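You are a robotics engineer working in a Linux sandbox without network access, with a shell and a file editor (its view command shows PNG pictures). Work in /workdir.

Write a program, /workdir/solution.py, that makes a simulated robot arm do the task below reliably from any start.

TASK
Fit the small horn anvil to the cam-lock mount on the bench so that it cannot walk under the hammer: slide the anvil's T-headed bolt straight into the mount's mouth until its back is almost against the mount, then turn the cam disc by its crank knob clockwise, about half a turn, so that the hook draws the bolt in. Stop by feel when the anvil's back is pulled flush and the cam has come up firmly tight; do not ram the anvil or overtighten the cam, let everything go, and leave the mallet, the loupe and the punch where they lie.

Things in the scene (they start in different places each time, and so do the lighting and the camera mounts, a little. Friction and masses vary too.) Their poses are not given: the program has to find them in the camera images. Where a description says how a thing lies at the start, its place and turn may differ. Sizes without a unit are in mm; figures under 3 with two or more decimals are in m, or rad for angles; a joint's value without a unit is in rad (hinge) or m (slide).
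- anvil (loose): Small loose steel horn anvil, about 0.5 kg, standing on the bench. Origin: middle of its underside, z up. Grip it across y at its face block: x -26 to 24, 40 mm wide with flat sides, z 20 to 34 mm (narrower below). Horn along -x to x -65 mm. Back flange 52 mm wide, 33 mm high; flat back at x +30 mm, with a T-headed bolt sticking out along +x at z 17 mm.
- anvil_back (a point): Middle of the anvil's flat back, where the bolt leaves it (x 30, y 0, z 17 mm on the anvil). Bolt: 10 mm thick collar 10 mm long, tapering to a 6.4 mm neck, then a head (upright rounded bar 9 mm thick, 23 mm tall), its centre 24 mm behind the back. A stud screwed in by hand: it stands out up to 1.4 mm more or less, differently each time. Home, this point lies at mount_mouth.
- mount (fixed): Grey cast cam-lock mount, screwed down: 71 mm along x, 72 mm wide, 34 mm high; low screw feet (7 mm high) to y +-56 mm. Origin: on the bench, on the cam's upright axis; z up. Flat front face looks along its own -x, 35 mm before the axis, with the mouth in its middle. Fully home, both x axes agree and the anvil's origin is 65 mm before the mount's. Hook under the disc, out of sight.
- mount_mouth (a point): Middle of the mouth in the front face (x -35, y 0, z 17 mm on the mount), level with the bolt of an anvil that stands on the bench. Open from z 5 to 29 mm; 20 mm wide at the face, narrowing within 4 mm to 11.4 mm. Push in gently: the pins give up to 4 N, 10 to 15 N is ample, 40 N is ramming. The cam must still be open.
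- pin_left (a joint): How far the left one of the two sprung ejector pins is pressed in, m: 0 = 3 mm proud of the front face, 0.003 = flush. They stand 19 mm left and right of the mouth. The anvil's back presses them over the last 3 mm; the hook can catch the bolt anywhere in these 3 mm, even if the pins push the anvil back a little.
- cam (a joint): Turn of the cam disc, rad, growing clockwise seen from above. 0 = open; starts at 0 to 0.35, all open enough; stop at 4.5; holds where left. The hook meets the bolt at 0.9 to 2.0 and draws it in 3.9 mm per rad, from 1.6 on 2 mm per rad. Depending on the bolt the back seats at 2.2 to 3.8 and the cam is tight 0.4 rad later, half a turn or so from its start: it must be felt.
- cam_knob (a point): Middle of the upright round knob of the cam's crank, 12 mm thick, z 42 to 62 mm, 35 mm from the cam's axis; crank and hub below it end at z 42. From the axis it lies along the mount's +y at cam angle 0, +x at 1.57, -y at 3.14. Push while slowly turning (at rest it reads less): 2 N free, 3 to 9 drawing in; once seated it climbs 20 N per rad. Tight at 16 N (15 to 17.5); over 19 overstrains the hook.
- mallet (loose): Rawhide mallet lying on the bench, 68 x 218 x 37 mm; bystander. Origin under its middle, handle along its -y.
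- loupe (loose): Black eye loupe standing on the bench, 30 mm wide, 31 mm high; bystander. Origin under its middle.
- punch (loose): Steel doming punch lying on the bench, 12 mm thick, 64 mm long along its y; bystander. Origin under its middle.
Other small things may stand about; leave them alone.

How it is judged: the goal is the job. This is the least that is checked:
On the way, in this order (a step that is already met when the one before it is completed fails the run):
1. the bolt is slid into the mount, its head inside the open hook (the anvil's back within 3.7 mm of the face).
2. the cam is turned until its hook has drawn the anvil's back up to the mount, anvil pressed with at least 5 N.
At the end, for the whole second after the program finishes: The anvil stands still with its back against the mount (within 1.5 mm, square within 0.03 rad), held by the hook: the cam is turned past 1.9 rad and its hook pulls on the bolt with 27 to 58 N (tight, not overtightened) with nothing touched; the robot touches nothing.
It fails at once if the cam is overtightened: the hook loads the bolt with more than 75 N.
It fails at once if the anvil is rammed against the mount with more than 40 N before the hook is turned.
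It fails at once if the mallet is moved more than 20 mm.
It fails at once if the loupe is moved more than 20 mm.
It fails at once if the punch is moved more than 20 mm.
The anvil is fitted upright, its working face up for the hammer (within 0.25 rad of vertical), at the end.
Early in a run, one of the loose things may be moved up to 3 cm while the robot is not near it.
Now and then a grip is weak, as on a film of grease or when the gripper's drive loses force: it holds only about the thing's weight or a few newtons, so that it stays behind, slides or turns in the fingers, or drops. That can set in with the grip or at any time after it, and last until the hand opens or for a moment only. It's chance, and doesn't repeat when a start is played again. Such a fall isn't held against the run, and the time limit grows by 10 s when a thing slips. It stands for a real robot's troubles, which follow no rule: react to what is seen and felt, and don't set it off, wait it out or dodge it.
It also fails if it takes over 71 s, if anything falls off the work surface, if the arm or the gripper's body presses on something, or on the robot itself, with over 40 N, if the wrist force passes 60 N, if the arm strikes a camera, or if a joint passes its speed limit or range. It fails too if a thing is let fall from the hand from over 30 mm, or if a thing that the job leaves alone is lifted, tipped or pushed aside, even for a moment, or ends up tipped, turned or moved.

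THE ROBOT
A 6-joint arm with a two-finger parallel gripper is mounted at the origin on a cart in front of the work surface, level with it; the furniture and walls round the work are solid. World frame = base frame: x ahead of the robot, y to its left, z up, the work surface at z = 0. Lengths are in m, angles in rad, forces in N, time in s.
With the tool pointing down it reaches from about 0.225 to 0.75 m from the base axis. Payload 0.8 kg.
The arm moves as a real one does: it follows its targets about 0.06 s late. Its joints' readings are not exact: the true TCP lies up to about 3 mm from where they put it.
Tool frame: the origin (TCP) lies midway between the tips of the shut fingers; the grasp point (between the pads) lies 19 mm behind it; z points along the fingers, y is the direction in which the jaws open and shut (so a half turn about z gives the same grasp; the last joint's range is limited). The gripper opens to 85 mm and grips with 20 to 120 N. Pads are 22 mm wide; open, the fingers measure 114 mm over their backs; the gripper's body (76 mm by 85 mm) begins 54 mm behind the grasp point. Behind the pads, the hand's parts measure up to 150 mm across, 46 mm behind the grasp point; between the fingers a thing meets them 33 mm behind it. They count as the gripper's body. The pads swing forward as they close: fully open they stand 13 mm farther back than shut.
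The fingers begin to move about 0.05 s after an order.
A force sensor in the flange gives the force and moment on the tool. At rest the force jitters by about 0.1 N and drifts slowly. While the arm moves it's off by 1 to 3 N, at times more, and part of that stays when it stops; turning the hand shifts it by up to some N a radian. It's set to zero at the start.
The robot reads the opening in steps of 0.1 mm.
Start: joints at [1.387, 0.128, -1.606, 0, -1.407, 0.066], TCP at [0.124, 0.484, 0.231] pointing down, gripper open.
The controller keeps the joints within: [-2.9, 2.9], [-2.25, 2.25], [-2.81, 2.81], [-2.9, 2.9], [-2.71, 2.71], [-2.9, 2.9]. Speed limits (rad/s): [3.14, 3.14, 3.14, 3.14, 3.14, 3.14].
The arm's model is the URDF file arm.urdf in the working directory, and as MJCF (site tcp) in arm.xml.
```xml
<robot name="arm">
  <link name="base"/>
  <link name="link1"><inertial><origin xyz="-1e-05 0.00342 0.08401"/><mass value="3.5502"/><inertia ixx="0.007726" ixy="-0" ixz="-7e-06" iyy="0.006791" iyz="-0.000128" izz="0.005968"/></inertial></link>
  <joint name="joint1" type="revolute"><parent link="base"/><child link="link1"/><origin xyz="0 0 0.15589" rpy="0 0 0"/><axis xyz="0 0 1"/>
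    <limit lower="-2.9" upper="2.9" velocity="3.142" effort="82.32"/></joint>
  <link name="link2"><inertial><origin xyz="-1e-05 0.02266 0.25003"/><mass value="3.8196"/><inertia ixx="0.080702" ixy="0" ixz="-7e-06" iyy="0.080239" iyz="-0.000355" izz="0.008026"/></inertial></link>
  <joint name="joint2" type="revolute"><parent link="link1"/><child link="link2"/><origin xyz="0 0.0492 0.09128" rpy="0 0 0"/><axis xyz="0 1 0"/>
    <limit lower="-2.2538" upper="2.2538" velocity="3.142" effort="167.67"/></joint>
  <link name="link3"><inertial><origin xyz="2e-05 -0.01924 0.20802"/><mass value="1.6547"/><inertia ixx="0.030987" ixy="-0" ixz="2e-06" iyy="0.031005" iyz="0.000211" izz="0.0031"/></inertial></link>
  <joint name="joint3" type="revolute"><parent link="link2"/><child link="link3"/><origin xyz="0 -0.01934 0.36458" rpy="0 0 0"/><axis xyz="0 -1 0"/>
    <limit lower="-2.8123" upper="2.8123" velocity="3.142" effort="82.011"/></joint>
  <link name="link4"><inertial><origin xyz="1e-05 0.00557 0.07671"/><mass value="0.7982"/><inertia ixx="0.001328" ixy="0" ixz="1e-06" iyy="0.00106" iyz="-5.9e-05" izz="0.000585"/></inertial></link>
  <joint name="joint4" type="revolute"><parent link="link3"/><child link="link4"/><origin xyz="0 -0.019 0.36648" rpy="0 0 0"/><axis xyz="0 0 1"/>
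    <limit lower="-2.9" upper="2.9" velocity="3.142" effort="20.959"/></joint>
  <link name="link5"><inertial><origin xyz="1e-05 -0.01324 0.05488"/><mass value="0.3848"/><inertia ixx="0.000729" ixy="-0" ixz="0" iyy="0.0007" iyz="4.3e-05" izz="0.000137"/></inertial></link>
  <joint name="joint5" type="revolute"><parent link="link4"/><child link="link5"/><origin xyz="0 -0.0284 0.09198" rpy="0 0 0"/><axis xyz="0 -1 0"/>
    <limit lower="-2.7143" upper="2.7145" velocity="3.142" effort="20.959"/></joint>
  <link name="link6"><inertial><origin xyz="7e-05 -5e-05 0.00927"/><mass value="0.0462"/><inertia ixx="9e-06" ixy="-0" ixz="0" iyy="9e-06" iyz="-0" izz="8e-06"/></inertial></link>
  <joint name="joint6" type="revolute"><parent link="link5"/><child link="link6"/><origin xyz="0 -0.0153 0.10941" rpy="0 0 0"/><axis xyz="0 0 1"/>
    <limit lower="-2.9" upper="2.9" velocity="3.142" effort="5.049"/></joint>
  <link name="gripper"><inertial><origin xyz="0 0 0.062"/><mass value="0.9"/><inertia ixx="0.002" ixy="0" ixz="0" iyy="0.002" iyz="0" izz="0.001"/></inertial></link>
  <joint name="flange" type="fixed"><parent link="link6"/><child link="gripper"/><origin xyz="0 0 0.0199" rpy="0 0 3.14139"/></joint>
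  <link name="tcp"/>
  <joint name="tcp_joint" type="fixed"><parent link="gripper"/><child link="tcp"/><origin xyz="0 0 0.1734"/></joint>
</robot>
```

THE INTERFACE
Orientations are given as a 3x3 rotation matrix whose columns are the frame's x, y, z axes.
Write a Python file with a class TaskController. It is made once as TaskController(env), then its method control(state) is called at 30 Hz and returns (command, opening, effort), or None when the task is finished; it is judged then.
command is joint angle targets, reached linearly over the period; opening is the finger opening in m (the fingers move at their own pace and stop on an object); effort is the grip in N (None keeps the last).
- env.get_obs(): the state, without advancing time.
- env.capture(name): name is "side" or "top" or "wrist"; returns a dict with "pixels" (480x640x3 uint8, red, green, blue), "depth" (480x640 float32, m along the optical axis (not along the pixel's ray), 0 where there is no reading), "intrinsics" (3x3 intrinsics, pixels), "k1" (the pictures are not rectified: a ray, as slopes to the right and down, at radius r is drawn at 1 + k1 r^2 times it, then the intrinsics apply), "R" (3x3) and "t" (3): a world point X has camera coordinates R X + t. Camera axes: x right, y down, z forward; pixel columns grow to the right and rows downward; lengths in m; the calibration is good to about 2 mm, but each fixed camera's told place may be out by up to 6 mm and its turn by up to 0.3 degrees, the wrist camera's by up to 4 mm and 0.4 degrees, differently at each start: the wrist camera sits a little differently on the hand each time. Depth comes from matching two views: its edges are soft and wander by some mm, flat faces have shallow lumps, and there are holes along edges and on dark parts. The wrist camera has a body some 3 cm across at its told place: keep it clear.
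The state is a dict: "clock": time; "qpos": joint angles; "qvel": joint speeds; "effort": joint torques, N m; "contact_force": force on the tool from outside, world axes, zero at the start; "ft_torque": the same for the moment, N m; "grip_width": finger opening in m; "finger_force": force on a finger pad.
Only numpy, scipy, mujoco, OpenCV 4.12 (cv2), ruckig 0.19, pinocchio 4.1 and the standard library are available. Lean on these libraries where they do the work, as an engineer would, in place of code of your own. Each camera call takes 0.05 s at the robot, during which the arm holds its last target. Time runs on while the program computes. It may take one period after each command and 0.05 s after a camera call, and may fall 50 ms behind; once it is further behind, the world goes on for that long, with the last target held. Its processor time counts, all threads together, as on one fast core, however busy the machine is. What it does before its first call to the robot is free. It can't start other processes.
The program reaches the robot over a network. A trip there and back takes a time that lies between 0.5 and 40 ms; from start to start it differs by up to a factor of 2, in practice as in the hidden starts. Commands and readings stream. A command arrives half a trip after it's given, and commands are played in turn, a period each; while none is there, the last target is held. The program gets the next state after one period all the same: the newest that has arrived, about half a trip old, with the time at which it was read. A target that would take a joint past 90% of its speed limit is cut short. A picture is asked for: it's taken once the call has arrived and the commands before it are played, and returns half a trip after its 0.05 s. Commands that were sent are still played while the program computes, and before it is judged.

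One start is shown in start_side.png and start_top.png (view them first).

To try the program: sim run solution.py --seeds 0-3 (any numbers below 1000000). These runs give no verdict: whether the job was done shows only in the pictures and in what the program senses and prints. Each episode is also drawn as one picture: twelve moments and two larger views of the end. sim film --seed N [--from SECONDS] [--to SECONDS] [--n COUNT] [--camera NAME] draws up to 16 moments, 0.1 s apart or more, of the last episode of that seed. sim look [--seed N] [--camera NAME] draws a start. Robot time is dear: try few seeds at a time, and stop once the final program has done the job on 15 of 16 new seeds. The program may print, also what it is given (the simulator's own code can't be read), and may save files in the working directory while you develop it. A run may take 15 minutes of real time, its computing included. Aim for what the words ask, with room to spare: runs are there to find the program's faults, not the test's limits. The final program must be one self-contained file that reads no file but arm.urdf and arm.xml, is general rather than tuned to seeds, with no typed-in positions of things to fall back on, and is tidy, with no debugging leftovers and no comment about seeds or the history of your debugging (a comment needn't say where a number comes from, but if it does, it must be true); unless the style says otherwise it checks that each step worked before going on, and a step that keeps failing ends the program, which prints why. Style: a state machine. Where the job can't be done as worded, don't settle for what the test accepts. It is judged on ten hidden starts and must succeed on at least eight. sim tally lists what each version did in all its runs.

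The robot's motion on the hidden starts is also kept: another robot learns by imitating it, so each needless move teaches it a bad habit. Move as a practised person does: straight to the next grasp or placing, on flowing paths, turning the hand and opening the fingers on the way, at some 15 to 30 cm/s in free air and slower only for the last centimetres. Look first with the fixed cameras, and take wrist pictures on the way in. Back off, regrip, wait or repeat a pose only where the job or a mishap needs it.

View /workdir/start_side.png

View /workdir/start_top.png

```bash
cd /workdir; ls -la; cat arm.xml; sim --help; nproc; python -V
```

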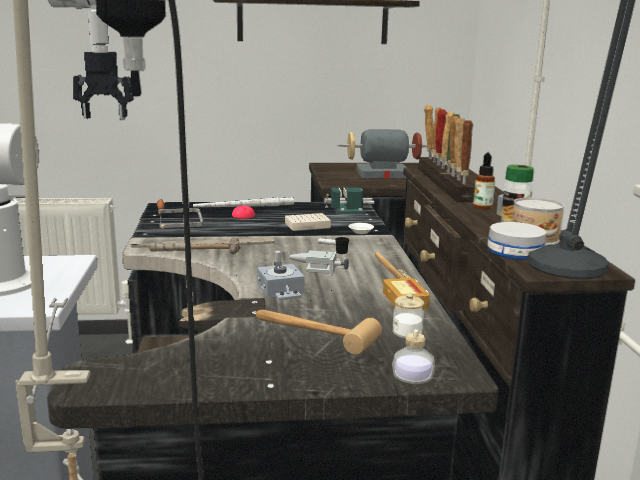

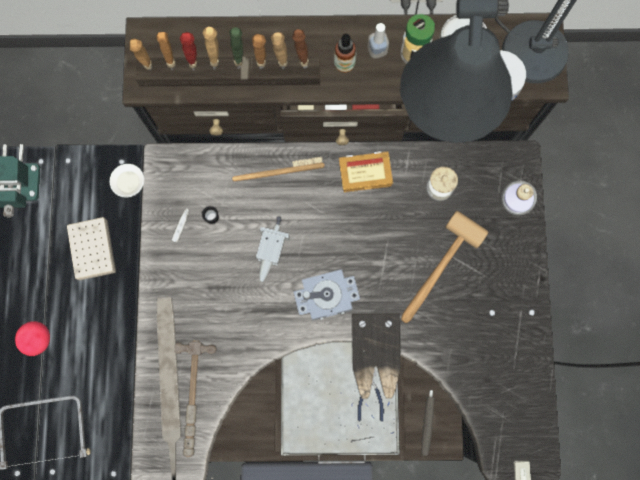

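```text
total 952
drwxr-xr-x  3 agent agent   4096 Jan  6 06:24 .
drwxr-xr-x 23 root  root    4096 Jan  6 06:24 ..
-rw-r--r--  1 agent agent   3029 Jan  1  1970 arm.urdf
-rw-r--r--  1 agent agent   2066 Jan  1  1970 arm.xml
drwxr-xr-x  2 agent agent   4096 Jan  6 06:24 pics
-rw-r--r--  1 agent agent 483763 Jan  1  1970 start_side.png
-rw-r--r--  1 agent agent 465570 Jan  1  1970 start_top.png
<mujoco model="arm">
  <compiler angle="radian" eulerseq="XYZ"/>
  <worldbody>
    <body name="link1" pos="0 0 0.15589" euler="0 0 0">
      <joint name="joint1" axis="0 0 1" range="-2.9 2.9" armature="1.72"/>
      <inertial pos="-1e-05 0.00342 0.08401" mass="3.5502" fullinertia="0.007726 0.006791 0.005968 -0 -7e-06 -0.000128"/>
      <body name="link2" pos="0 0.0492 0.09128" euler="0 0 0">
        <joint name="joint2" axis="0 1 0" range="-2.2538 2.2538" armature="4.19"/>
        <inertial pos="-1e-05 0.02266 0.25003" mass="3.8196" fullinertia="0.080702 0.080239 0.008026 0 -7e-06 -0.000355"/>
        <body name="link3" pos="0 -0.01934 0.36458" euler="0 0 0">
          <joint name="joint3" axis="0 -1 0" range="-2.8123 2.8123" armature="1.53"/>
          <inertial pos="2e-05 -0.01924 0.20802" mass="1.6547" fullinertia="0.030987 0.031005 0.0031 -0 2e-06 0.000211"/>
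          <body name="link4" pos="0 -0.019 0.36648" euler="0 0 0">
            <joint name="joint4" axis="0 0 1" range="-2.9 2.9" armature="0.281"/>
            <inertial pos="1e-05 0.00557 0.07671" mass="0.7982" fullinertia="0.001328 0.00106 0.000585 0 1e-06 -5.9e-05"/>
            <body name="link5" pos="0 -0.0284 0.09198" euler="0 0 0">
              <joint name="joint5" axis="0 -1 0" range="-2.7143 2.7145" armature="0.278"/>
              <inertial pos="1e-05 -0.01324 0.05488" mass="0.3848" fullinertia="0.000729 0.0007 0.000137 -0 0 4.3e-05"/>
              <body name="link6" pos="0 -0.0153 0.10941" euler="0 0 0">
                <joint name="joint6" axis="0 0 1" range="-2.9 2.9" armature="0.0121"/>
                <inertial pos="7e-05 -5e-05 0.00927" mass="0.0462" fullinertia="9e-06 9e-06 8e-06 -0 0 -0"/>
                <body name="gripper" pos="0 0 0.0199" euler="0 0 3.14139">
                  <inertial pos="0 0 0.062" mass="0.9" diaginertia="0.002 0.002 0.001"/>
                  <site name="tcp" pos="0 0 0.1734"/>
                </body>
              </body>
            </body>
          </body>
        </body>
      </body>
    </body>
  </worldbody>
</mujoco>usage: sim [-h] {run,look,film,tally} ...

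positional arguments:
  {run,look,film,tally}

options:
  -h, --help            show this help message and exit
4
Python 3.13.15
```

```bash
cd /workdir; for c in run look film tally; do sim $c --help; done; sim tally; ls pics; pip list 2>/dev/null
```

```bash
cd /workdir; python -c "
import cv2
for n,b in (('top',(200,180,420,340)),('side',(220,220,400,320))):
    im=cv2.imread(f'start_{n}.png')[b[1]:b[3],b[0]:b[2]]
    cv2.imwrite(f'/tmp/z_{n}.png',cv2.resize(im,None,fx=5,fy=5,interpolation=cv2.INTER_CUBIC))
"
```

View /tmp/z_top.png

View /tmp/z_side.png

```text
usage: sim run [-h] [--seeds SEEDS] [--film] program

positional arguments:
  program

options:
  -h, --help     show this help message and exit
  --seeds SEEDS
  --film
usage: sim look [-h] [--seed SEED] [--camera CAMERA]

options:
  -h, --help       show this help message and exit
  --seed SEED
  --camera CAMERA
usage: sim film [-h] [--seed SEED] [--from START] [--to STOP] [--n N]
                [--camera CAMERA]

options:
  -h, --help       show this help message and exit
  --seed SEED
  --from START
  --to STOP
  --n N
  --camera CAMERA
usage: sim tally [-h] [program]

positional arguments:
  program

options:
  -h, --help  show this help message and exit
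no runs yet
```

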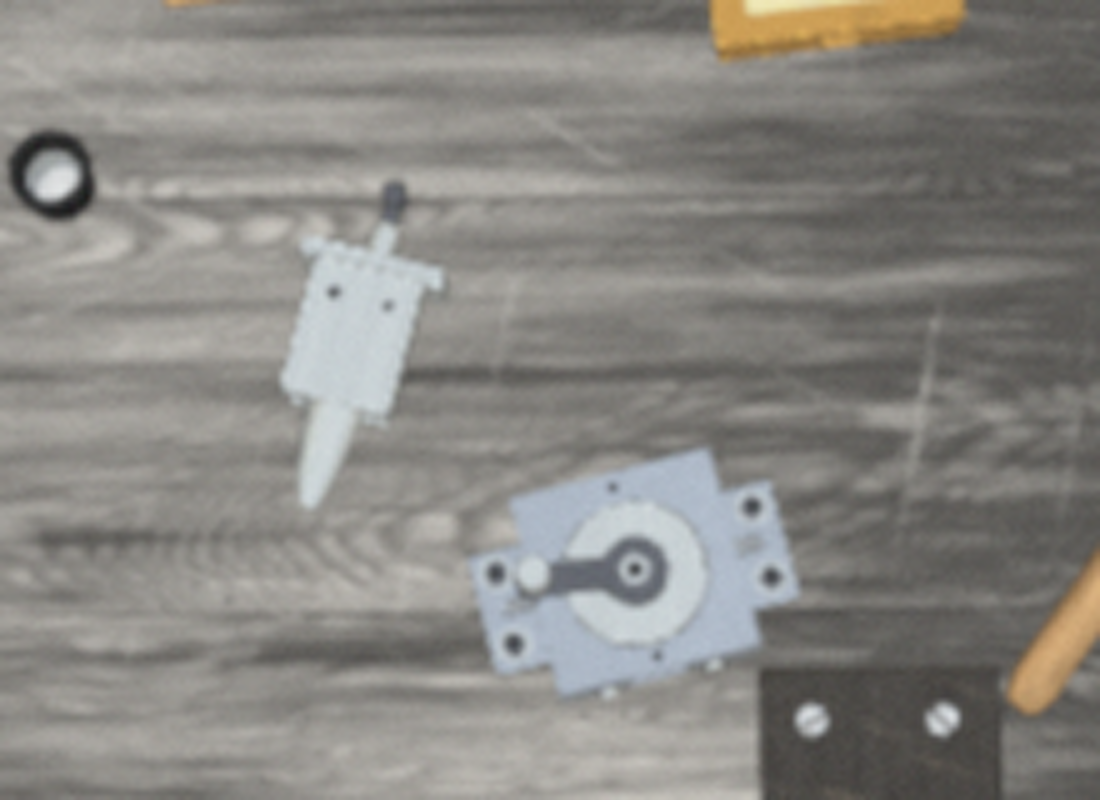

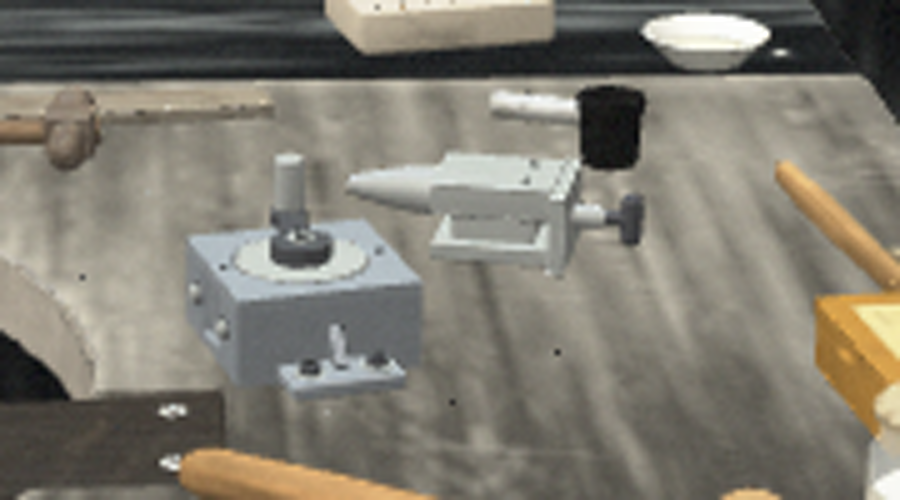

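```bash
cd /workdir; for s in 1 2 3 4 5 6 7 8; do sim look --seed $s --camera top; done; sim look --seed 1 --camera wrist; ls pics
```

```text
picture: /workdir/pics/look_1.png
picture: /workdir/pics/look_2.png
picture: /workdir/pics/look_3.png
picture: /workdir/pics/look_4.png
picture: /workdir/pics/look_5.png
picture: /workdir/pics/look_6.png
picture: /workdir/pics/look_7.png
picture: /workdir/pics/look_8.png
picture: /workdir/pics/look_9.png
look_1.png
look_2.png
look_3.png
look_4.png
look_5.png
look_6.png
look_7.png
look_8.png
look_9.png
```

```bash
cd /workdir; python -c "
import cv2,numpy as np
ims=[cv2.imread(f'pics/look_{i}.png') for i in range(1,10)]
print([i.shape for i in ims])
ims=[cv2.resize(i,(640,480)) for i in ims]
cv2.imwrite('/tmp/m.png',np.vstack([np.hstack(ims[i:i+3]) for i in (0,3,6)]))
"
```

View /tmp/m.png

```text
[(480, 640, 3), (480, 640, 3), (480, 640, 3), (480, 640, 3), (480, 640, 3), (480, 640, 3), (480, 640, 3), (480, 640, 3), (480, 640, 3)]
```

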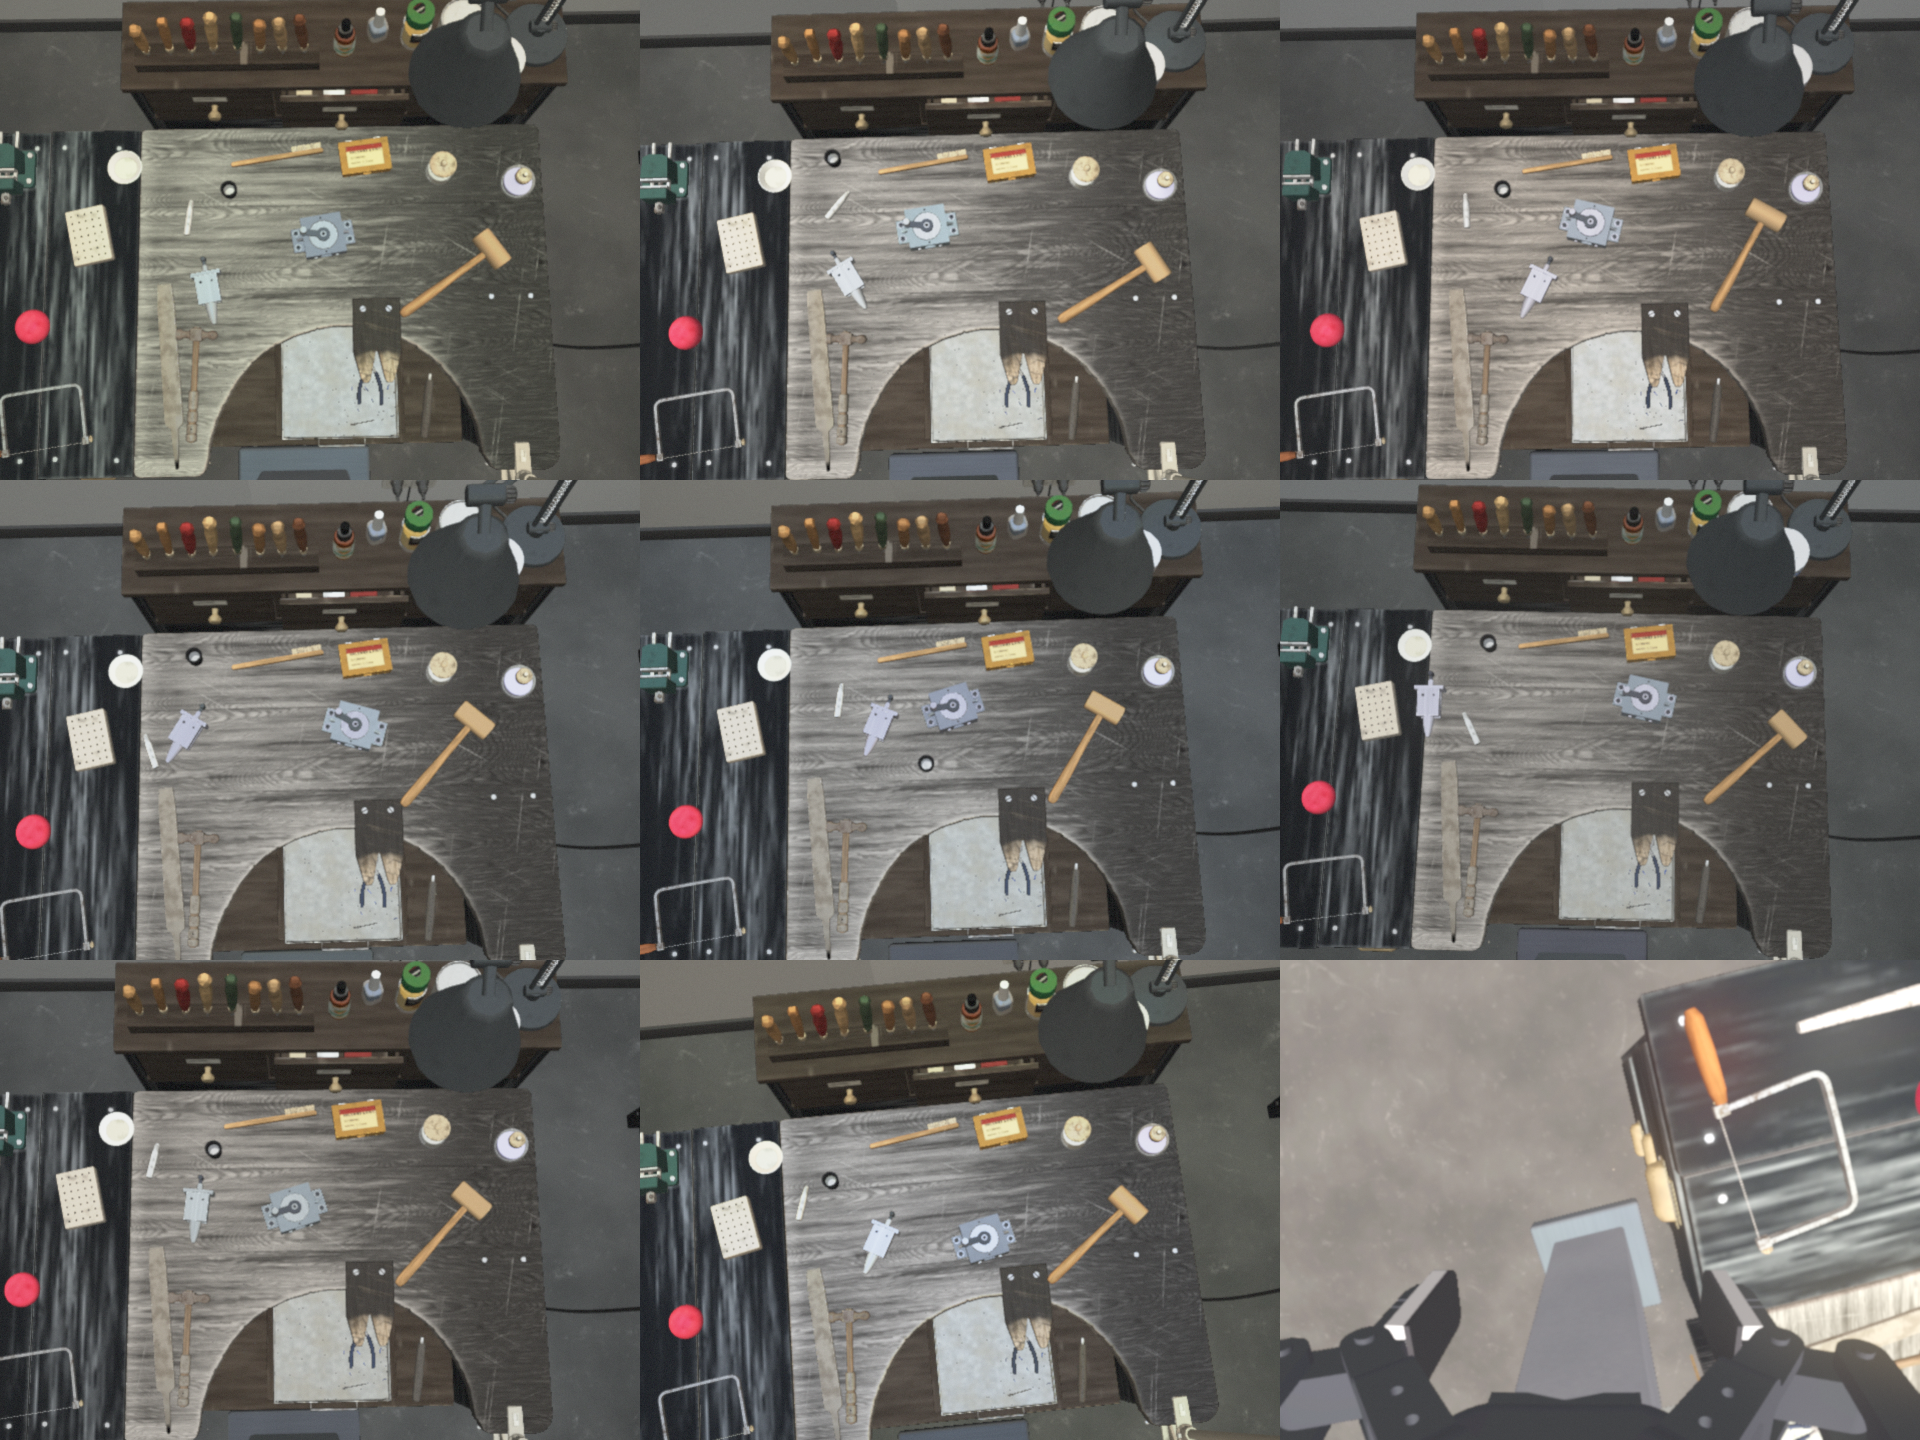

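```bash
cd /workdir; mkdir -p dev data; cat > dev/grab.py <<'E'
import numpy as np, pickle, time, os
class TaskController:
    def __init__(s, env):
        s.env=env
    def control(s, st):
        d={n:s.env.capture(n) for n in ('top','side','wrist')}
        d['st']=st
        f=f'/workdir/data/start_{time.time_ns()}.pkl'
        pickle.dump(d,open(f,'wb'))
        print(f, st, s.env.get_obs()['clock'])
        for n in ('top','side','wrist'):
            c=d[n]; print(n,c['intrinsics'].round(1).tolist(),c['k1'],(-c['R'].T@c['t']).round(4),c['R'].round(3).tolist())
        return None
E
time sim run dev/grab.py --seeds 0-3; ls data pics
```

```text
seed 0: ran (1.47 s)
  peaks (forces smoothed over 0.04 s; joint_speed as a share of its limit): {'wrist_N': 0.02, 'joint_speed': 0.0}
  printed:
    /workdir/data/start_1799216820676650097.pkl {'clock': 0.0, 'qpos': array([ 1.38669476e+00,  1.28225668e-01, -1.60729881e+00,  1.42904532e-04,
           -1.40698777e+00,  6.58856808e-02]), 'qvel': array([ 1.72401217e-03, -1.23590739e-03, -3.19491857e-03, -1.15653310e-03,
           -2.97257333e-03, -5.93517191e-05]), 'effort': array([ 2.37750583e-03, -1.78142094e+01,  1.26859868e+01, -5.21935077e-01,
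           -2.29324678e-02,  1.63888346e-03]), 'contact_force': array([0., 0., 0.]), 'ft_torque': array([-4.37935637e-05, -6.16189432e-04,  3.72739396e-04]), 'finger_force': 0.0, 'grip_width': 0.085358} 0.1667
    top [[759.6, 0.0, 318.9], [0.0, 759.6, 239.0], [0.0, 0.0, 1.0]] 0.00832231157148848 [ 0.3734 -0.0181  1.3524] [[0.003, -1.0, 0.002], [-0.981, -0.003, -0.193], [0.193, -0.002, -0.981]]
    side [[682.9, 0.0, 320.5], [0.0, 682.9, 243.5], [0.0, 0.0, 1.0]] -0.023057999434222175 [ 0.4436 -1.2765  0.4773] [[0.99, -0.14, -0.022], [-0.065, -0.309, -0.949], [0.126, 0.941, -0.315]]
    wrist [[411.9, 0.0, 320.4], [0.0, 411.9, 238.4], [0.0, 0.0, 1.0]] -0.08491720012941804 [0.1454 0.5521 0.373 ] [[0.969, -0.247, -0.001], [-0.237, -0.931, 0.277], [-0.069, -0.269, -0.961]]
seed 1: ran (1.47 s)
  peaks (forces smoothed over 0.04 s; joint_speed as a share of its limit): {'wrist_N': 0.02, 'joint_speed': 0.0}
  printed:
    /workdir/data/start_1799216818754503581.pkl {'clock': 0.0, 'qpos': array([ 1.38670140e+00,  1.28231757e-01, -1.60730808e+00,  1.36291115e-04,
           -1.40698589e+00,  6.59032546e-02]), 'qvel': array([-5.58836255e-04,  3.73341538e-04, -2.70802635e-03,  7.99987986e-05,
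            3.37988126e-03,  2.82107875e-03]), 'effort': array([ 3.26039759e-03, -1.78195482e+01,  1.26880019e+01, -5.21330447e-01,
           -1.84334479e-02,  3.80172679e-03]), 'contact_force': array([0., 0., 0.]), 'ft_torque': array([0.00714199, 0.00476105, 0.00269118]), 'finger_force': 0.0, 'grip_width': 0.085358} 0.1667
    top [[759.6, 0.0, 318.9], [0.0, 759.6, 239.0], [0.0, 0.0, 1.0]] 0.00832231157148848 [ 0.3731 -0.0288  1.348 ] [[-0.019, -1.0, 0.003], [-0.985, 0.018, -0.169], [0.169, -0.007, -0.986]]
    side [[682.9, 0.0, 320.5], [0.0, 682.9, 243.5], [0.0, 0.0, 1.0]] -0.023057999434222175 [ 0.4612 -1.2715  0.5005] [[0.992, -0.125, -0.011], [-0.053, -0.343, -0.938], [0.114, 0.931, -0.347]]
    wrist [[411.9, 0.0, 320.4], [0.0, 411.9, 238.4], [0.0, 0.0, 1.0]] -0.08491720012941804 [0.1454 0.5521 0.373 ] [[0.969, -0.247, -0.001], [-0.237, -0.931, 0.277], [-0.069, -0.269, -0.961]]
seed 2: ran (1.47 s)
  peaks (forces smoothed over 0.04 s; joint_speed as a share of its limit): {'wrist_N': 0.02, 'joint_speed': 0.0}
  printed:
    /workdir/data/start_1799216818839919950.pkl {'clock': 0.0, 'qpos': array([ 1.38671034e+00,  1.28231984e-01, -1.60730381e+00,  1.42284957e-04,
           -1.40699312e+00,  6.59085849e-02]), 'qvel': array([-0.00097051, -0.00168775,  0.00221025,  0.00140847,  0.0017803 ,
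           -0.00248673]), 'effort': array([ 2.39213186e-03, -1.78231370e+01,  1.26858277e+01, -5.22016241e-01,
           -2.25630379e-02, -2.92241557e-03]), 'contact_force': array([0., 0., 0.]), 'ft_torque': array([-0.00010964,  0.00103757,  0.00078243]), 'finger_force': 0.0, 'grip_width': 0.085358} 0.1667
    top [[759.6, 0.0, 318.9], [0.0, 759.6, 239.0], [0.0, 0.0, 1.0]] 0.00832231157148848 [ 0.3594 -0.0363  1.3768] [[-0.029, -1.0, -0.008], [-0.982, 0.03, -0.188], [0.188, 0.003, -0.982]]
    side [[682.9, 0.0, 320.5], [0.0, 682.9, 243.5], [0.0, 0.0, 1.0]] -0.023057999434222175 [ 0.4663 -1.2766  0.4956] [[0.991, -0.131, -0.016], [-0.056, -0.309, -0.95], [0.119, 0.942, -0.313]]
    wrist [[411.9, 0.0, 320.4], [0.0, 411.9, 238.4], [0.0, 0.0, 1.0]] -0.08491720012941804 [0.1454 0.5521 0.373 ] [[0.969, -0.247, -0.001], [-0.237, -0.931, 0.277], [-0.069, -0.269, -0.961]]
seed 3: ran (1.47 s)
  peaks (forces smoothed over 0.04 s; joint_speed as a share of its limit): {'wrist_N': 0.02, 'joint_speed': 0.0}
  printed:
    /workdir/data/start_1799216818413671108.pkl {'clock': 0.0, 'qpos': array([ 1.38670390e+00,  1.28230788e-01, -1.60731044e+00,  1.41529908e-04,
           -1.40697695e+00,  6.58997538e-02]), 'qvel': array([-0.00151416,  0.00144082,  0.00047225,  0.0020656 , -0.00087213,
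           -0.0017115 ]), 'effort': array([-1.01547103e-03, -1.78291666e+01,  1.26849105e+01, -5.17448562e-01,
           -2.06418010e-02, -5.73526374e-04]), 'contact_force': array([0., 0., 0.]), 'ft_torque': array([-0.00562249,  0.00088064,  0.00428616]), 'finger_force': 0.0, 'grip_width': 0.085358} 0.1667
    top [[759.6, 0.0, 318.9], [0.0, 759.6, 239.0], [0.0, 0.0, 1.0]] 0.00832231157148848 [ 0.3747 -0.0367  1.3717] [[-0.012, -1.0, -0.005], [-0.984, 0.013, -0.176], [0.176, 0.003, -0.984]]
    side [[682.9, 0.0, 320.5], [0.0, 682.9, 243.5], [0.0, 0.0, 1.0]] -0.023057999434222175 [ 0.4432 -1.279   0.4923] [[0.991, -0.133, 0.028], [-0.018, -0.333, -0.943], [0.134, 0.934, -0.332]]
    wrist [[411.9, 0.0, 320.4], [0.0, 411.9, 238.4], [0.0, 0.0, 1.0]] -0.08491720012941804 [0.1454 0.5521 0.373 ] [[0.969, -0.247, -0.001], [-0.237, -0.931, 0.277], [-0.069, -0.269, -0.961]]
4 run
data:
start_1799216818413671108.pkl
start_1799216818754503581.pkl
start_1799216818839919950.pkl
start_1799216820676650097.pkl

pics:
look_1.png
look_2.png
look_3.png
look_4.png
look_5.png
look_6.png
look_7.png
look_8.png
look_9.png

real	0m10.419s
user	0m0.052s
sys	0m0.026s
```

```bash
cd /workdir; mv data/start_1799216820676650097.pkl data/s0.pkl; mv data/start_1799216818754503581.pkl data/s1.pkl; mv data/start_1799216818839919950.pkl data/s2.pkl; mv data/start_1799216818413671108.pkl data/s3.pkl
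cat > dev/common.py <<'E'
import numpy as np, cv2, pickle, mujoco
def cloud(c):
    K=c['intrinsics']; v,u=np.mgrid[0:480,0:640]
    x=(u-K[0,2])/K[0,0]; y=(v-K[1,2])/K[1,1]
    a,b=x.copy(),y.copy()
    for _ in range(8):
        f=1+c['k1']*(a*a+b*b); a=x/f;b=y/f
    d=c['depth']
    P=np.dstack([a*d,b*d,d])
    return (P-c['t'])@c['R']
def col(h,lo,hi,ok):
    im=cv2.applyColorMap((np.clip((h-lo)/(hi-lo),0,1)*255).astype(np.uint8),cv2.COLORMAP_TURBO); im[~ok]=0; return im
m=mujoco.MjModel.from_xml_path('/workdir/arm.xml'); dd=mujoco.MjData(m)
def fk(q):
    dd.qpos[:]=q; mujoco.mj_kinematics(m,dd); return dd.site_xpos[0].copy(), dd.site_xmat[0].reshape(3,3).copy()
E
cd dev; python -c "
from common import *
o=[]
for s in range(4):
    d=pickle.load(open(f'../data/s{s}.pkl','rb'))
    r=[]
    for n,b in (('top',(130,120,450,360)),('side',(180,180,500,420))):
        c=d[n];P=cloud(c)
        im=col(P[...,2],-.01,.07,c['depth']>0)[b[1]:b[3],b[0]:b[2]]
        r.append(cv2.resize(im,None,fx=2,fy=2,interpolation=0))
    o.append(np.hstack(r))
cv2.imwrite('/tmp/m.png',np.vstack(o[:3]))
p,R=fk(d['st']['qpos']);c=d['wrist'];print(p,R)
print(R.T@(-c['R'].T@c['t']-p), R.T@c['R'].T)
P=cloud(d['top'])
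for uv in [(300,150),(140,150),(540,150),(320,335),(170,320),(200,340),(380,320),(370,170),(300,120),(450,90),(340,130)]: print(uv,P[uv[1],uv[0]].round(3))
"
```

View /tmp/m.png

```text
[0.12351331 0.48416513 0.23085296] [[ 2.47222311e-01  9.68958738e-01 -3.06696683e-04]
 [ 9.68958337e-01 -2.47222488e-01 -8.84323687e-04]
 [-9.32695480e-04 -7.85517632e-05 -9.99999562e-01]]
[ 0.07106956  0.00441054 -0.14223177] [[ 3.42182888e-04 -9.61005465e-01 -2.76529165e-01]
 [ 9.99999690e-01  5.24879651e-04 -5.86663006e-04]
 [ 7.08930887e-04 -2.76528879e-01  9.61005347e-01]]
(300, 150) [0.788 0.    0.004]
(140, 150) [ 0.795  0.302 -0.005]
(540, 150) [ 0.788 -0.454 -0.018]
(320, 335) [ 0.375 -0.037  1.372]
(170, 320) [ 0.475  0.237 -0.   ]
(200, 340) [0.438 0.18  0.014]
(380, 320) [ 0.47  -0.141 -0.001]
(370, 170) [ 0.742 -0.128  0.027]
(300, 120) [ 0.823 -0.002  0.071]
(450, 90) [ 0.646 -0.164  0.667]
(340, 130) [ 0.818 -0.074  0.027]
```

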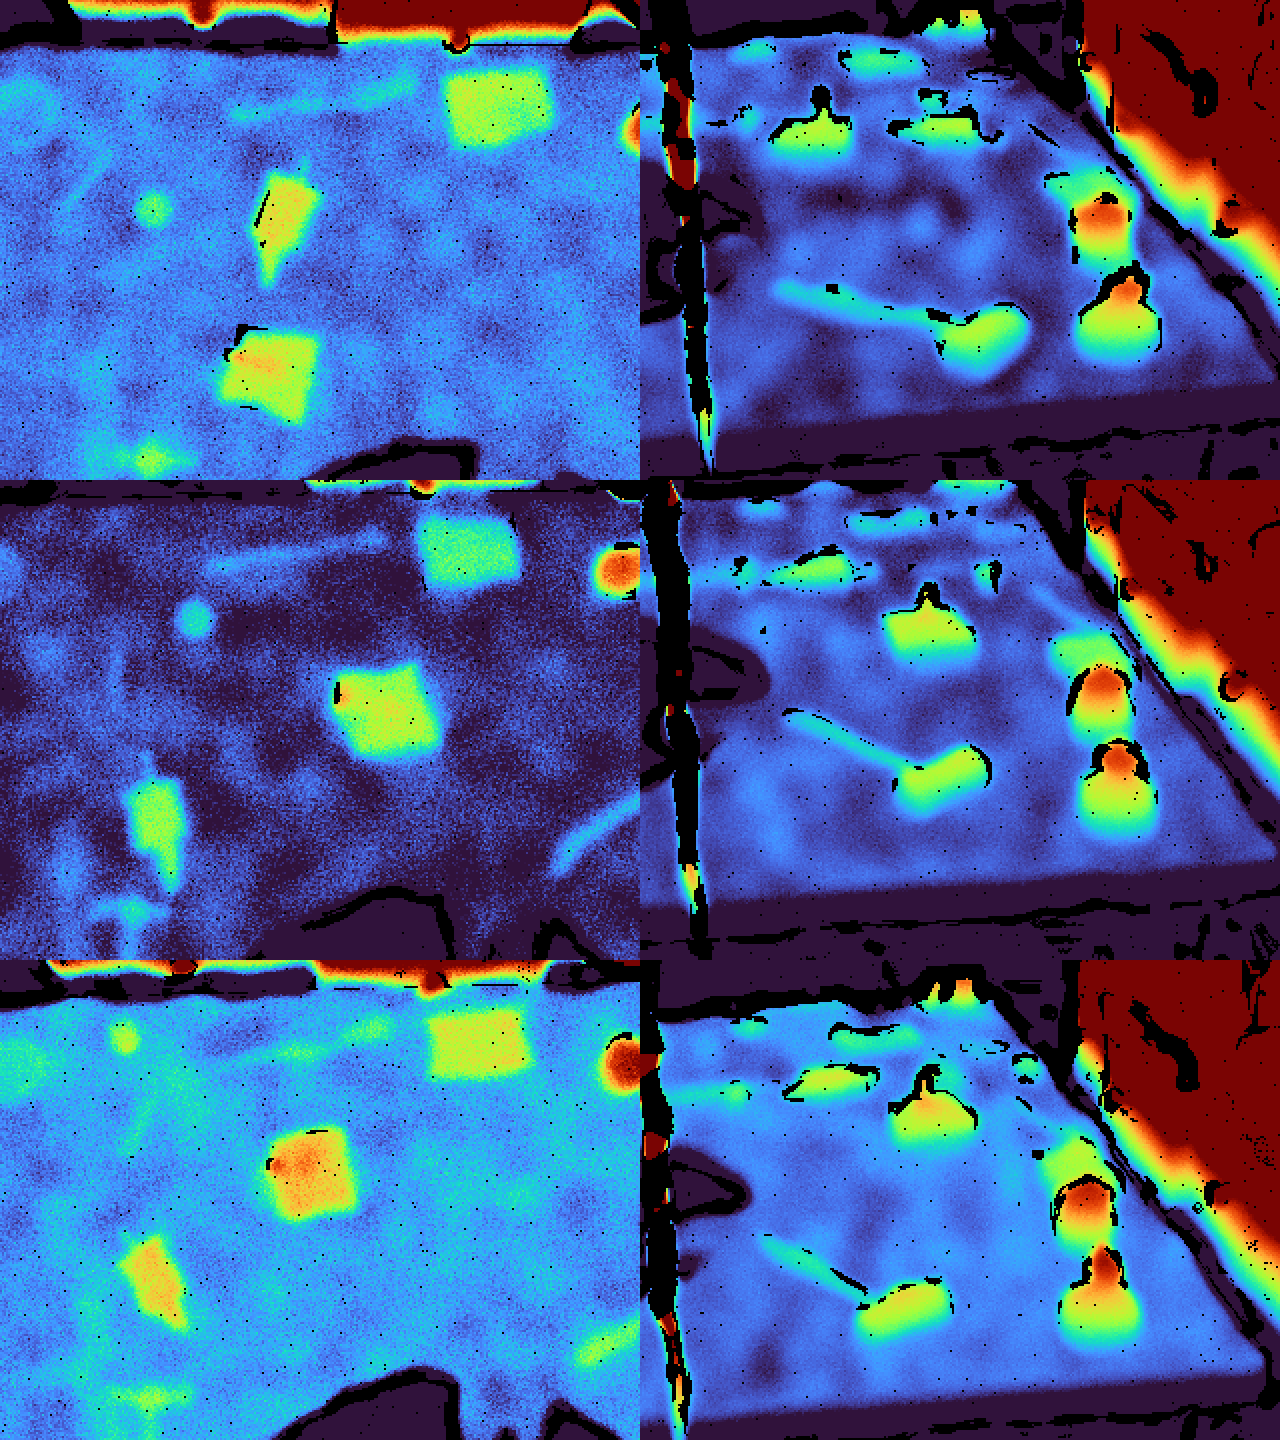

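```bash
cd /workdir/dev; cat > coarse.py <<'E'
import numpy as np, cv2
def project(c,X):
    P=X@c['R'].T+c['t']; s=P[...,:2]/P[...,2:]
    s=s*(1+c['k1']*(s*s).sum(-1,keepdims=True)); K=c['intrinsics']
    return s*[K[0,0],K[1,1]]+K[:2,2], P[...,2]
def ortho(c,x0,x1,y0,y1,res,z=0.034):
    X=np.stack(np.meshgrid(np.arange(x0,x1,res),np.arange(y0,y1,res),[z],indexing='ij'),-1)[:,:,0]
    uv,d=project(c,X); uv=uv.astype(np.float32)
    rgb=cv2.remap(c['pixels'],uv,None,cv2.INTER_CUBIC); dep=cv2.remap(c['depth'],uv,None,cv2.INTER_NEAREST)
    cz=(-c['R'].T@c['t'])[2]
    h=np.where(dep>0,cz+(z-cz)*dep/d,np.nan)
    return X,rgb,h
def blobs(c):
    X,rgb,h=ortho(c,.25,.82,-.45,.5,.002)
    A=np.c_[X[::4,::4,:2].reshape(-1,2),np.ones(X[::4,::4,0].size)];b=h[::4,::4].ravel()
    ok=np.abs(b)<.025
    for tol in (.012,.007,.006):
        p=np.linalg.lstsq(A[ok],b[ok],rcond=None)[0]; ok=np.abs(b-A@p)<tol
    h=h-X[...,:2]@p[:2]-p[2]
    w=np.isfinite(h).astype(np.float32); hs=cv2.GaussianBlur(np.nan_to_num(h).astype(np.float32),(0,0),1.2)/np.maximum(cv2.GaussianBlur(w,(0,0),1.2),1e-3)
    n,lab,st,cen=cv2.connectedComponentsWithStats((hs>.018).astype(np.uint8))
    sat=cv2.cvtColor(rgb,cv2.COLOR_RGB2HSV)
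    out=[]
    for i in range(1,n):
        if st[i,4]<30: continue
        m=lab==i; P=X[m][:,:2]; ev,V=np.linalg.eigh(np.cov(P.T))
        out.append(dict(c=P.mean(0),area=st[i,4]*4,h=np.percentile(hs[m],70),sd=np.sqrt(ev)*1e3,sat=np.median(sat[m][:,1]),val=np.median(sat[m][:,2]),yaw=np.arctan(V[1,1]/V[0,1])))
    return out,hs,rgb
if __name__=='__main__':
    from common import *
    o=[]
    for s in range(4):
        d=pickle.load(open(f'../data/s{s}.pkl','rb'))
        b,hs,rgb=blobs(d['top'])
        print(s)
        for x in b: print('  ',{k:np.round(v,3).tolist() for k,v in x.items()})
        o.append(np.hstack([col(hs,-.01,.05,hs>-1),rgb[...,::-1]])[::-1,::-1])
    cv2.imwrite('/tmp/m.png',np.vstack(o))
    P=cloud(d['side']);ok=(d['side']['depth']>0)
    P=cloud(d['top']); m=(P[...,2]>.3)&(d['top']['depth']>0)&(P[...,0]>.4); print('lamp',np.percentile(P[m],[1,50,99],axis=0))
    for x in np.arange(.78,.95,.02):
        m=(abs(P[...,0]-x)<.01)&(abs(P[...,1])<.1)&(d['top']['depth']>0); print(round(x,2),np.percentile(P[m][:,2],[50,99]).round(3))
E
python coarse.py
```

View /tmp/m.png

```text
0
   {'c': [0.438, 0.173], 'area': 560, 'h': 0.023000000044703484, 'sd': [6.084, 7.569], 'sat': 45.0, 'val': 149.0, 'yaw': -1.558}
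   {'c': [0.468, 0.461], 'area': 1360, 'h': 0.023000000044703484, 'sd': [10.254, 10.746], 'sat': 161.5, 'val': 242.0, 'yaw': -0.077}
   {'c': [0.513, 0.072], 'area': 4784, 'h': 0.03200000151991844, 'sd': [18.75, 21.531], 'sat': 14.0, 'val': 207.0, 'yaw': 1.531}
   {'c': [0.601, -0.395], 'area': 1752, 'h': 0.03099999949336052, 'sd': [8.836, 16.768], 'sat': 96.0, 'val': 211.0, 'yaw': 0.808}
   {'c': [0.618, 0.359], 'area': 4316, 'h': 0.024000000208616257, 'sd': [15.633, 23.103], 'sat': 27.0, 'val': 232.0, 'yaw': 0.468}
   {'c': [0.65, 0.065], 'area': 3156, 'h': 0.03400000184774399, 'sd': [11.847, 22.579], 'sat': 5.0, 'val': 227.0, 'yaw': -0.319}
   {'c': [0.659, 0.179], 'area': 308, 'h': 0.020999999716877937, 'sd': [4.259, 5.904], 'sat': 9.0, 'val': 165.0, 'yaw': 0.209}
   {'c': [0.705, -0.405], 'area': 2900, 'h': 0.0430000014603138, 'sd': [14.214, 16.449], 'sat': 16.0, 'val': 218.0, 'yaw': -0.939}
   {'c': [0.743, 0.491], 'area': 1440, 'h': 0.0430000014603138, 'sd': [4.54, 26.672], 'sat': 60.0, 'val': 60.0, 'yaw': 0.019}
   {'c': [0.735, -0.269], 'area': 2708, 'h': 0.05900000035762787, 'sd': [13.465, 16.104], 'sat': 59.0, 'val': 215.0, 'yaw': -0.616}
   {'c': [0.755, -0.125], 'area': 5208, 'h': 0.027000000700354576, 'sd': [17.435, 24.428], 'sat': 139.0, 'val': 215.0, 'yaw': -1.39}
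   {'c': [0.812, -0.331], 'area': 512, 'h': 0.5989999771118164, 'sd': [4.105, 11.604], 'sat': 16.0, 'val': 65.0, 'yaw': -1.5}
   {'c': [0.813, -0.093], 'area': 372, 'h': 0.0560000017285347, 'sd': [4.278, 7.788], 'sat': 75.0, 'val': 123.0, 'yaw': -1.517}
   {'c': [0.816, 0.005], 'area': 132, 'h': 0.026000000536441803, 'sd': [1.56, 7.07], 'sat': 45.0, 'val': 48.0, 'yaw': -1.56}
1
   {'c': [0.434, 0.175], 'area': 292, 'h': 0.020999999716877937, 'sd': [4.711, 5.187], 'sat': 40.0, 'val': 140.0, 'yaw': 1.52}
   {'c': [0.459, 0.46], 'area': 1260, 'h': 0.024000000208616257, 'sd': [8.895, 11.381], 'sat': 164.0, 'val': 239.0, 'yaw': 1.285}
   {'c': [0.508, 0.155], 'area': 3052, 'h': 0.03400000184774399, 'sd': [11.261, 23.036], 'sat': 19.0, 'val': 205.0, 'yaw': 0.212}
   {'c': [0.572, -0.343], 'area': 2088, 'h': 0.032999999821186066, 'sd': [10.037, 16.725], 'sat': 101.0, 'val': 202.0, 'yaw': 0.842}
   {'c': [0.613, 0.369], 'area': 4268, 'h': 0.019999999552965164, 'sd': [14.936, 27.552], 'sat': 36.0, 'val': 225.0, 'yaw': 0.239}
   {'c': [0.604, -0.043], 'area': 6416, 'h': 0.03799999877810478, 'sd': [20.51, 25.507], 'sat': 27.0, 'val': 166.0, 'yaw': 1.098}
   {'c': [0.7, -0.396], 'area': 2400, 'h': 0.04500000178813934, 'sd': [12.448, 15.442], 'sat': 16.0, 'val': 216.0, 'yaw': -0.082}
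   {'c': [0.689, 0.122], 'area': 392, 'h': 0.02199999988079071, 'sd': [4.861, 6.508], 'sat': 16.0, 'val': 149.0, 'yaw': -0.071}
   {'c': [0.731, 0.494], 'area': 852, 'h': 0.03200000151991844, 'sd': [3.337, 22.986], 'sat': 62.0, 'val': 56.0, 'yaw': 0.003}
   {'c': [0.729, -0.259], 'area': 2472, 'h': 0.054999999701976776, 'sd': [12.063, 16.497], 'sat': 63.0, 'val': 209.0, 'yaw': -1.006}
   {'c': [0.748, -0.119], 'area': 4416, 'h': 0.02800000086426735, 'sd': [15.8, 22.996], 'sat': 123.0, 'val': 202.0, 'yaw': 1.438}
   {'c': [0.806, -0.312], 'area': 3176, 'h': 0.6129999756813049, 'sd': [8.3, 35.333], 'sat': 15.0, 'val': 58.0, 'yaw': 1.562}
   {'c': [0.812, -0.119], 'area': 1520, 'h': 0.04600000008940697, 'sd': [4.204, 33.205], 'sat': 57.0, 'val': 44.0, 'yaw': -1.533}
   {'c': [0.815, -0.013], 'area': 544, 'h': 0.032999999821186066, 'sd': [2.251, 19.952], 'sat': 53.0, 'val': 38.0, 'yaw': -1.561}
2
   {'c': [0.444, 0.173], 'area': 232, 'h': 0.019999999552965164, 'sd': [3.063, 6.19], 'sat': 40.0, 'val': 146.5, 'yaw': -1.45}
   {'c': [0.458, 0.452], 'area': 980, 'h': 0.02199999988079071, 'sd': [8.032, 9.884], 'sat': 166.0, 'val': 242.0, 'yaw': 1.049}
   {'c': [0.476, -0.223], 'area': 260, 'h': 0.019999999552965164, 'sd': [2.922, 7.796], 'sat': 112.0, 'val': 214.0, 'yaw': -0.984}
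   {'c': [0.547, 0.168], 'area': 2784, 'h': 0.03200000151991844, 'sd': [10.82, 21.375], 'sat': 10.0, 'val': 228.0, 'yaw': 0.436}
   {'c': [0.562, -0.379], 'area': 2396, 'h': 0.032999999821186066, 'sd': [10.373, 18.6], 'sat': 92.0, 'val': 218.0, 'yaw': 0.431}
   {'c': [0.626, 0.362], 'area': 4128, 'h': 0.02199999988079071, 'sd': [15.495, 23.966], 'sat': 20.0, 'val': 233.0, 'yaw': 0.1}
   {'c': [0.642, 0.028], 'area': 5340, 'h': 0.035999998450279236, 'sd': [20.357, 21.414], 'sat': 28.0, 'val': 200.0, 'yaw': -0.048}
   {'c': [0.709, -0.4], 'area': 2708, 'h': 0.04500000178813934, 'sd': [13.82, 15.795], 'sat': 14.0, 'val': 225.0, 'yaw': -0.211}
   {'c': [0.745, 0.492], 'area': 1248, 'h': 0.03999999910593033, 'sd': [4.444, 24.377], 'sat': 57.0, 'val': 47.0, 'yaw': 0.011}
   {'c': [0.734, -0.265], 'area': 2460, 'h': 0.05299999937415123, 'sd': [13.248, 14.918], 'sat': 52.0, 'val': 220.0, 'yaw': -0.876}
   {'c': [0.759, -0.129], 'area': 4788, 'h': 0.027000000700354576, 'sd': [16.688, 23.768], 'sat': 137.0, 'val': 215.0, 'yaw': -1.552}
   {'c': [0.773, 0.196], 'area': 348, 'h': 0.023000000044703484, 'sd': [4.458, 6.313], 'sat': 8.0, 'val': 155.0, 'yaw': 0.464}
   {'c': [0.812, -0.088], 'area': 468, 'h': 0.050999999046325684, 'sd': [4.349, 9.581], 'sat': 45.0, 'val': 122.0, 'yaw': -1.545}
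   {'c': [0.815, -0.339], 'area': 192, 'h': 0.06700000166893005, 'sd': [2.139, 7.576], 'sat': 21.5, 'val': 31.0, 'yaw': -1.526}
3
   {'c': [0.437, 0.166], 'area': 280, 'h': 0.020999999716877937, 'sd': [3.77, 6.15], 'sat': 40.0, 'val': 150.5, 'yaw': 0.723}
   {'c': [0.458, 0.452], 'area': 760, 'h': 0.020999999716877937, 'sd': [6.341, 10.034], 'sat': 164.0, 'val': 241.0, 'yaw': -0.837}
   {'c': [0.533, 0.08], 'area': 3048, 'h': 0.03500000014901161, 'sd': [12.033, 22.449], 'sat': 10.0, 'val': 223.0, 'yaw': -0.546}
   {'c': [0.546, -0.268], 'area': 120, 'h': 0.01899999938905239, 'sd': [1.794, 5.812], 'sat': 115.0, 'val': 207.0, 'yaw': -0.331}
   {'c': [0.618, 0.35], 'area': 4320, 'h': 0.023000000044703484, 'sd': [13.758, 27.825], 'sat': 28.0, 'val': 230.0, 'yaw': -0.061}
   {'c': [0.643, -0.015], 'area': 6328, 'h': 0.035999998450279236, 'sd': [21.501, 23.846], 'sat': 22.0, 'val': 190.0, 'yaw': -1.167}
   {'c': [0.653, -0.335], 'area': 2424, 'h': 0.032999999821186066, 'sd': [11.281, 17.604], 'sat': 94.0, 'val': 199.0, 'yaw': 1.075}
   {'c': [0.704, -0.408], 'area': 2876, 'h': 0.04399999976158142, 'sd': [13.508, 17.055], 'sat': 20.0, 'val': 215.0, 'yaw': -0.199}
   {'c': [0.734, 0.491], 'area': 1668, 'h': 0.04100000113248825, 'sd': [4.928, 29.679], 'sat': 56.0, 'val': 80.0, 'yaw': 0.007}
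   {'c': [0.708, 0.147], 'area': 352, 'h': 0.02199999988079071, 'sd': [4.759, 5.967], 'sat': 7.0, 'val': 141.0, 'yaw': 1.391}
   {'c': [0.731, -0.271], 'area': 2396, 'h': 0.0560000017285347, 'sd': [12.974, 14.759], 'sat': 58.0, 'val': 213.0, 'yaw': -0.295}
   {'c': [0.754, -0.132], 'area': 5204, 'h': 0.026000000536441803, 'sd': [17.255, 25.335], 'sat': 140.0, 'val': 211.0, 'yaw': -1.46}
   {'c': [0.808, -0.305], 'area': 1972, 'h': 0.609000027179718, 'sd': [6.893, 25.651], 'sat': 19.0, 'val': 63.0, 'yaw': -1.534}
   {'c': [0.812, -0.074], 'area': 1068, 'h': 0.041999999433755875, 'sd': [4.64, 25.34], 'sat': 49.0, 'val': 50.0, 'yaw': 1.491}
   {'c': [0.808, -0.367], 'area': 132, 'h': 0.029999999329447746, 'sd': [2.457, 4.683], 'sat': 23.0, 'val': 60.0, 'yaw': -1.15}
   {'c': [0.817, -0.177], 'area': 192, 'h': 0.023000000044703484, 'sd': [1.225, 13.103], 'sat': 46.0, 'val': 44.0, 'yaw': 1.561}
lamp [[ 0.62077571 -0.26283377  0.31158999]
 [ 0.6534493  -0.18308373  0.66948969]
 [ 0.87101198 -0.13826865  0.73991337]]
0.78 [0.003 0.027]
0.8 [0.001 0.071]
0.82 [0.073 0.141]
0.84 [0.123 0.168]
0.86 [0.165 0.194]
0.88 [0.197 0.3  ]
0.9 [0.197 0.292]
0.92 [0.177 0.244]
0.94 [0.168 0.222]
```

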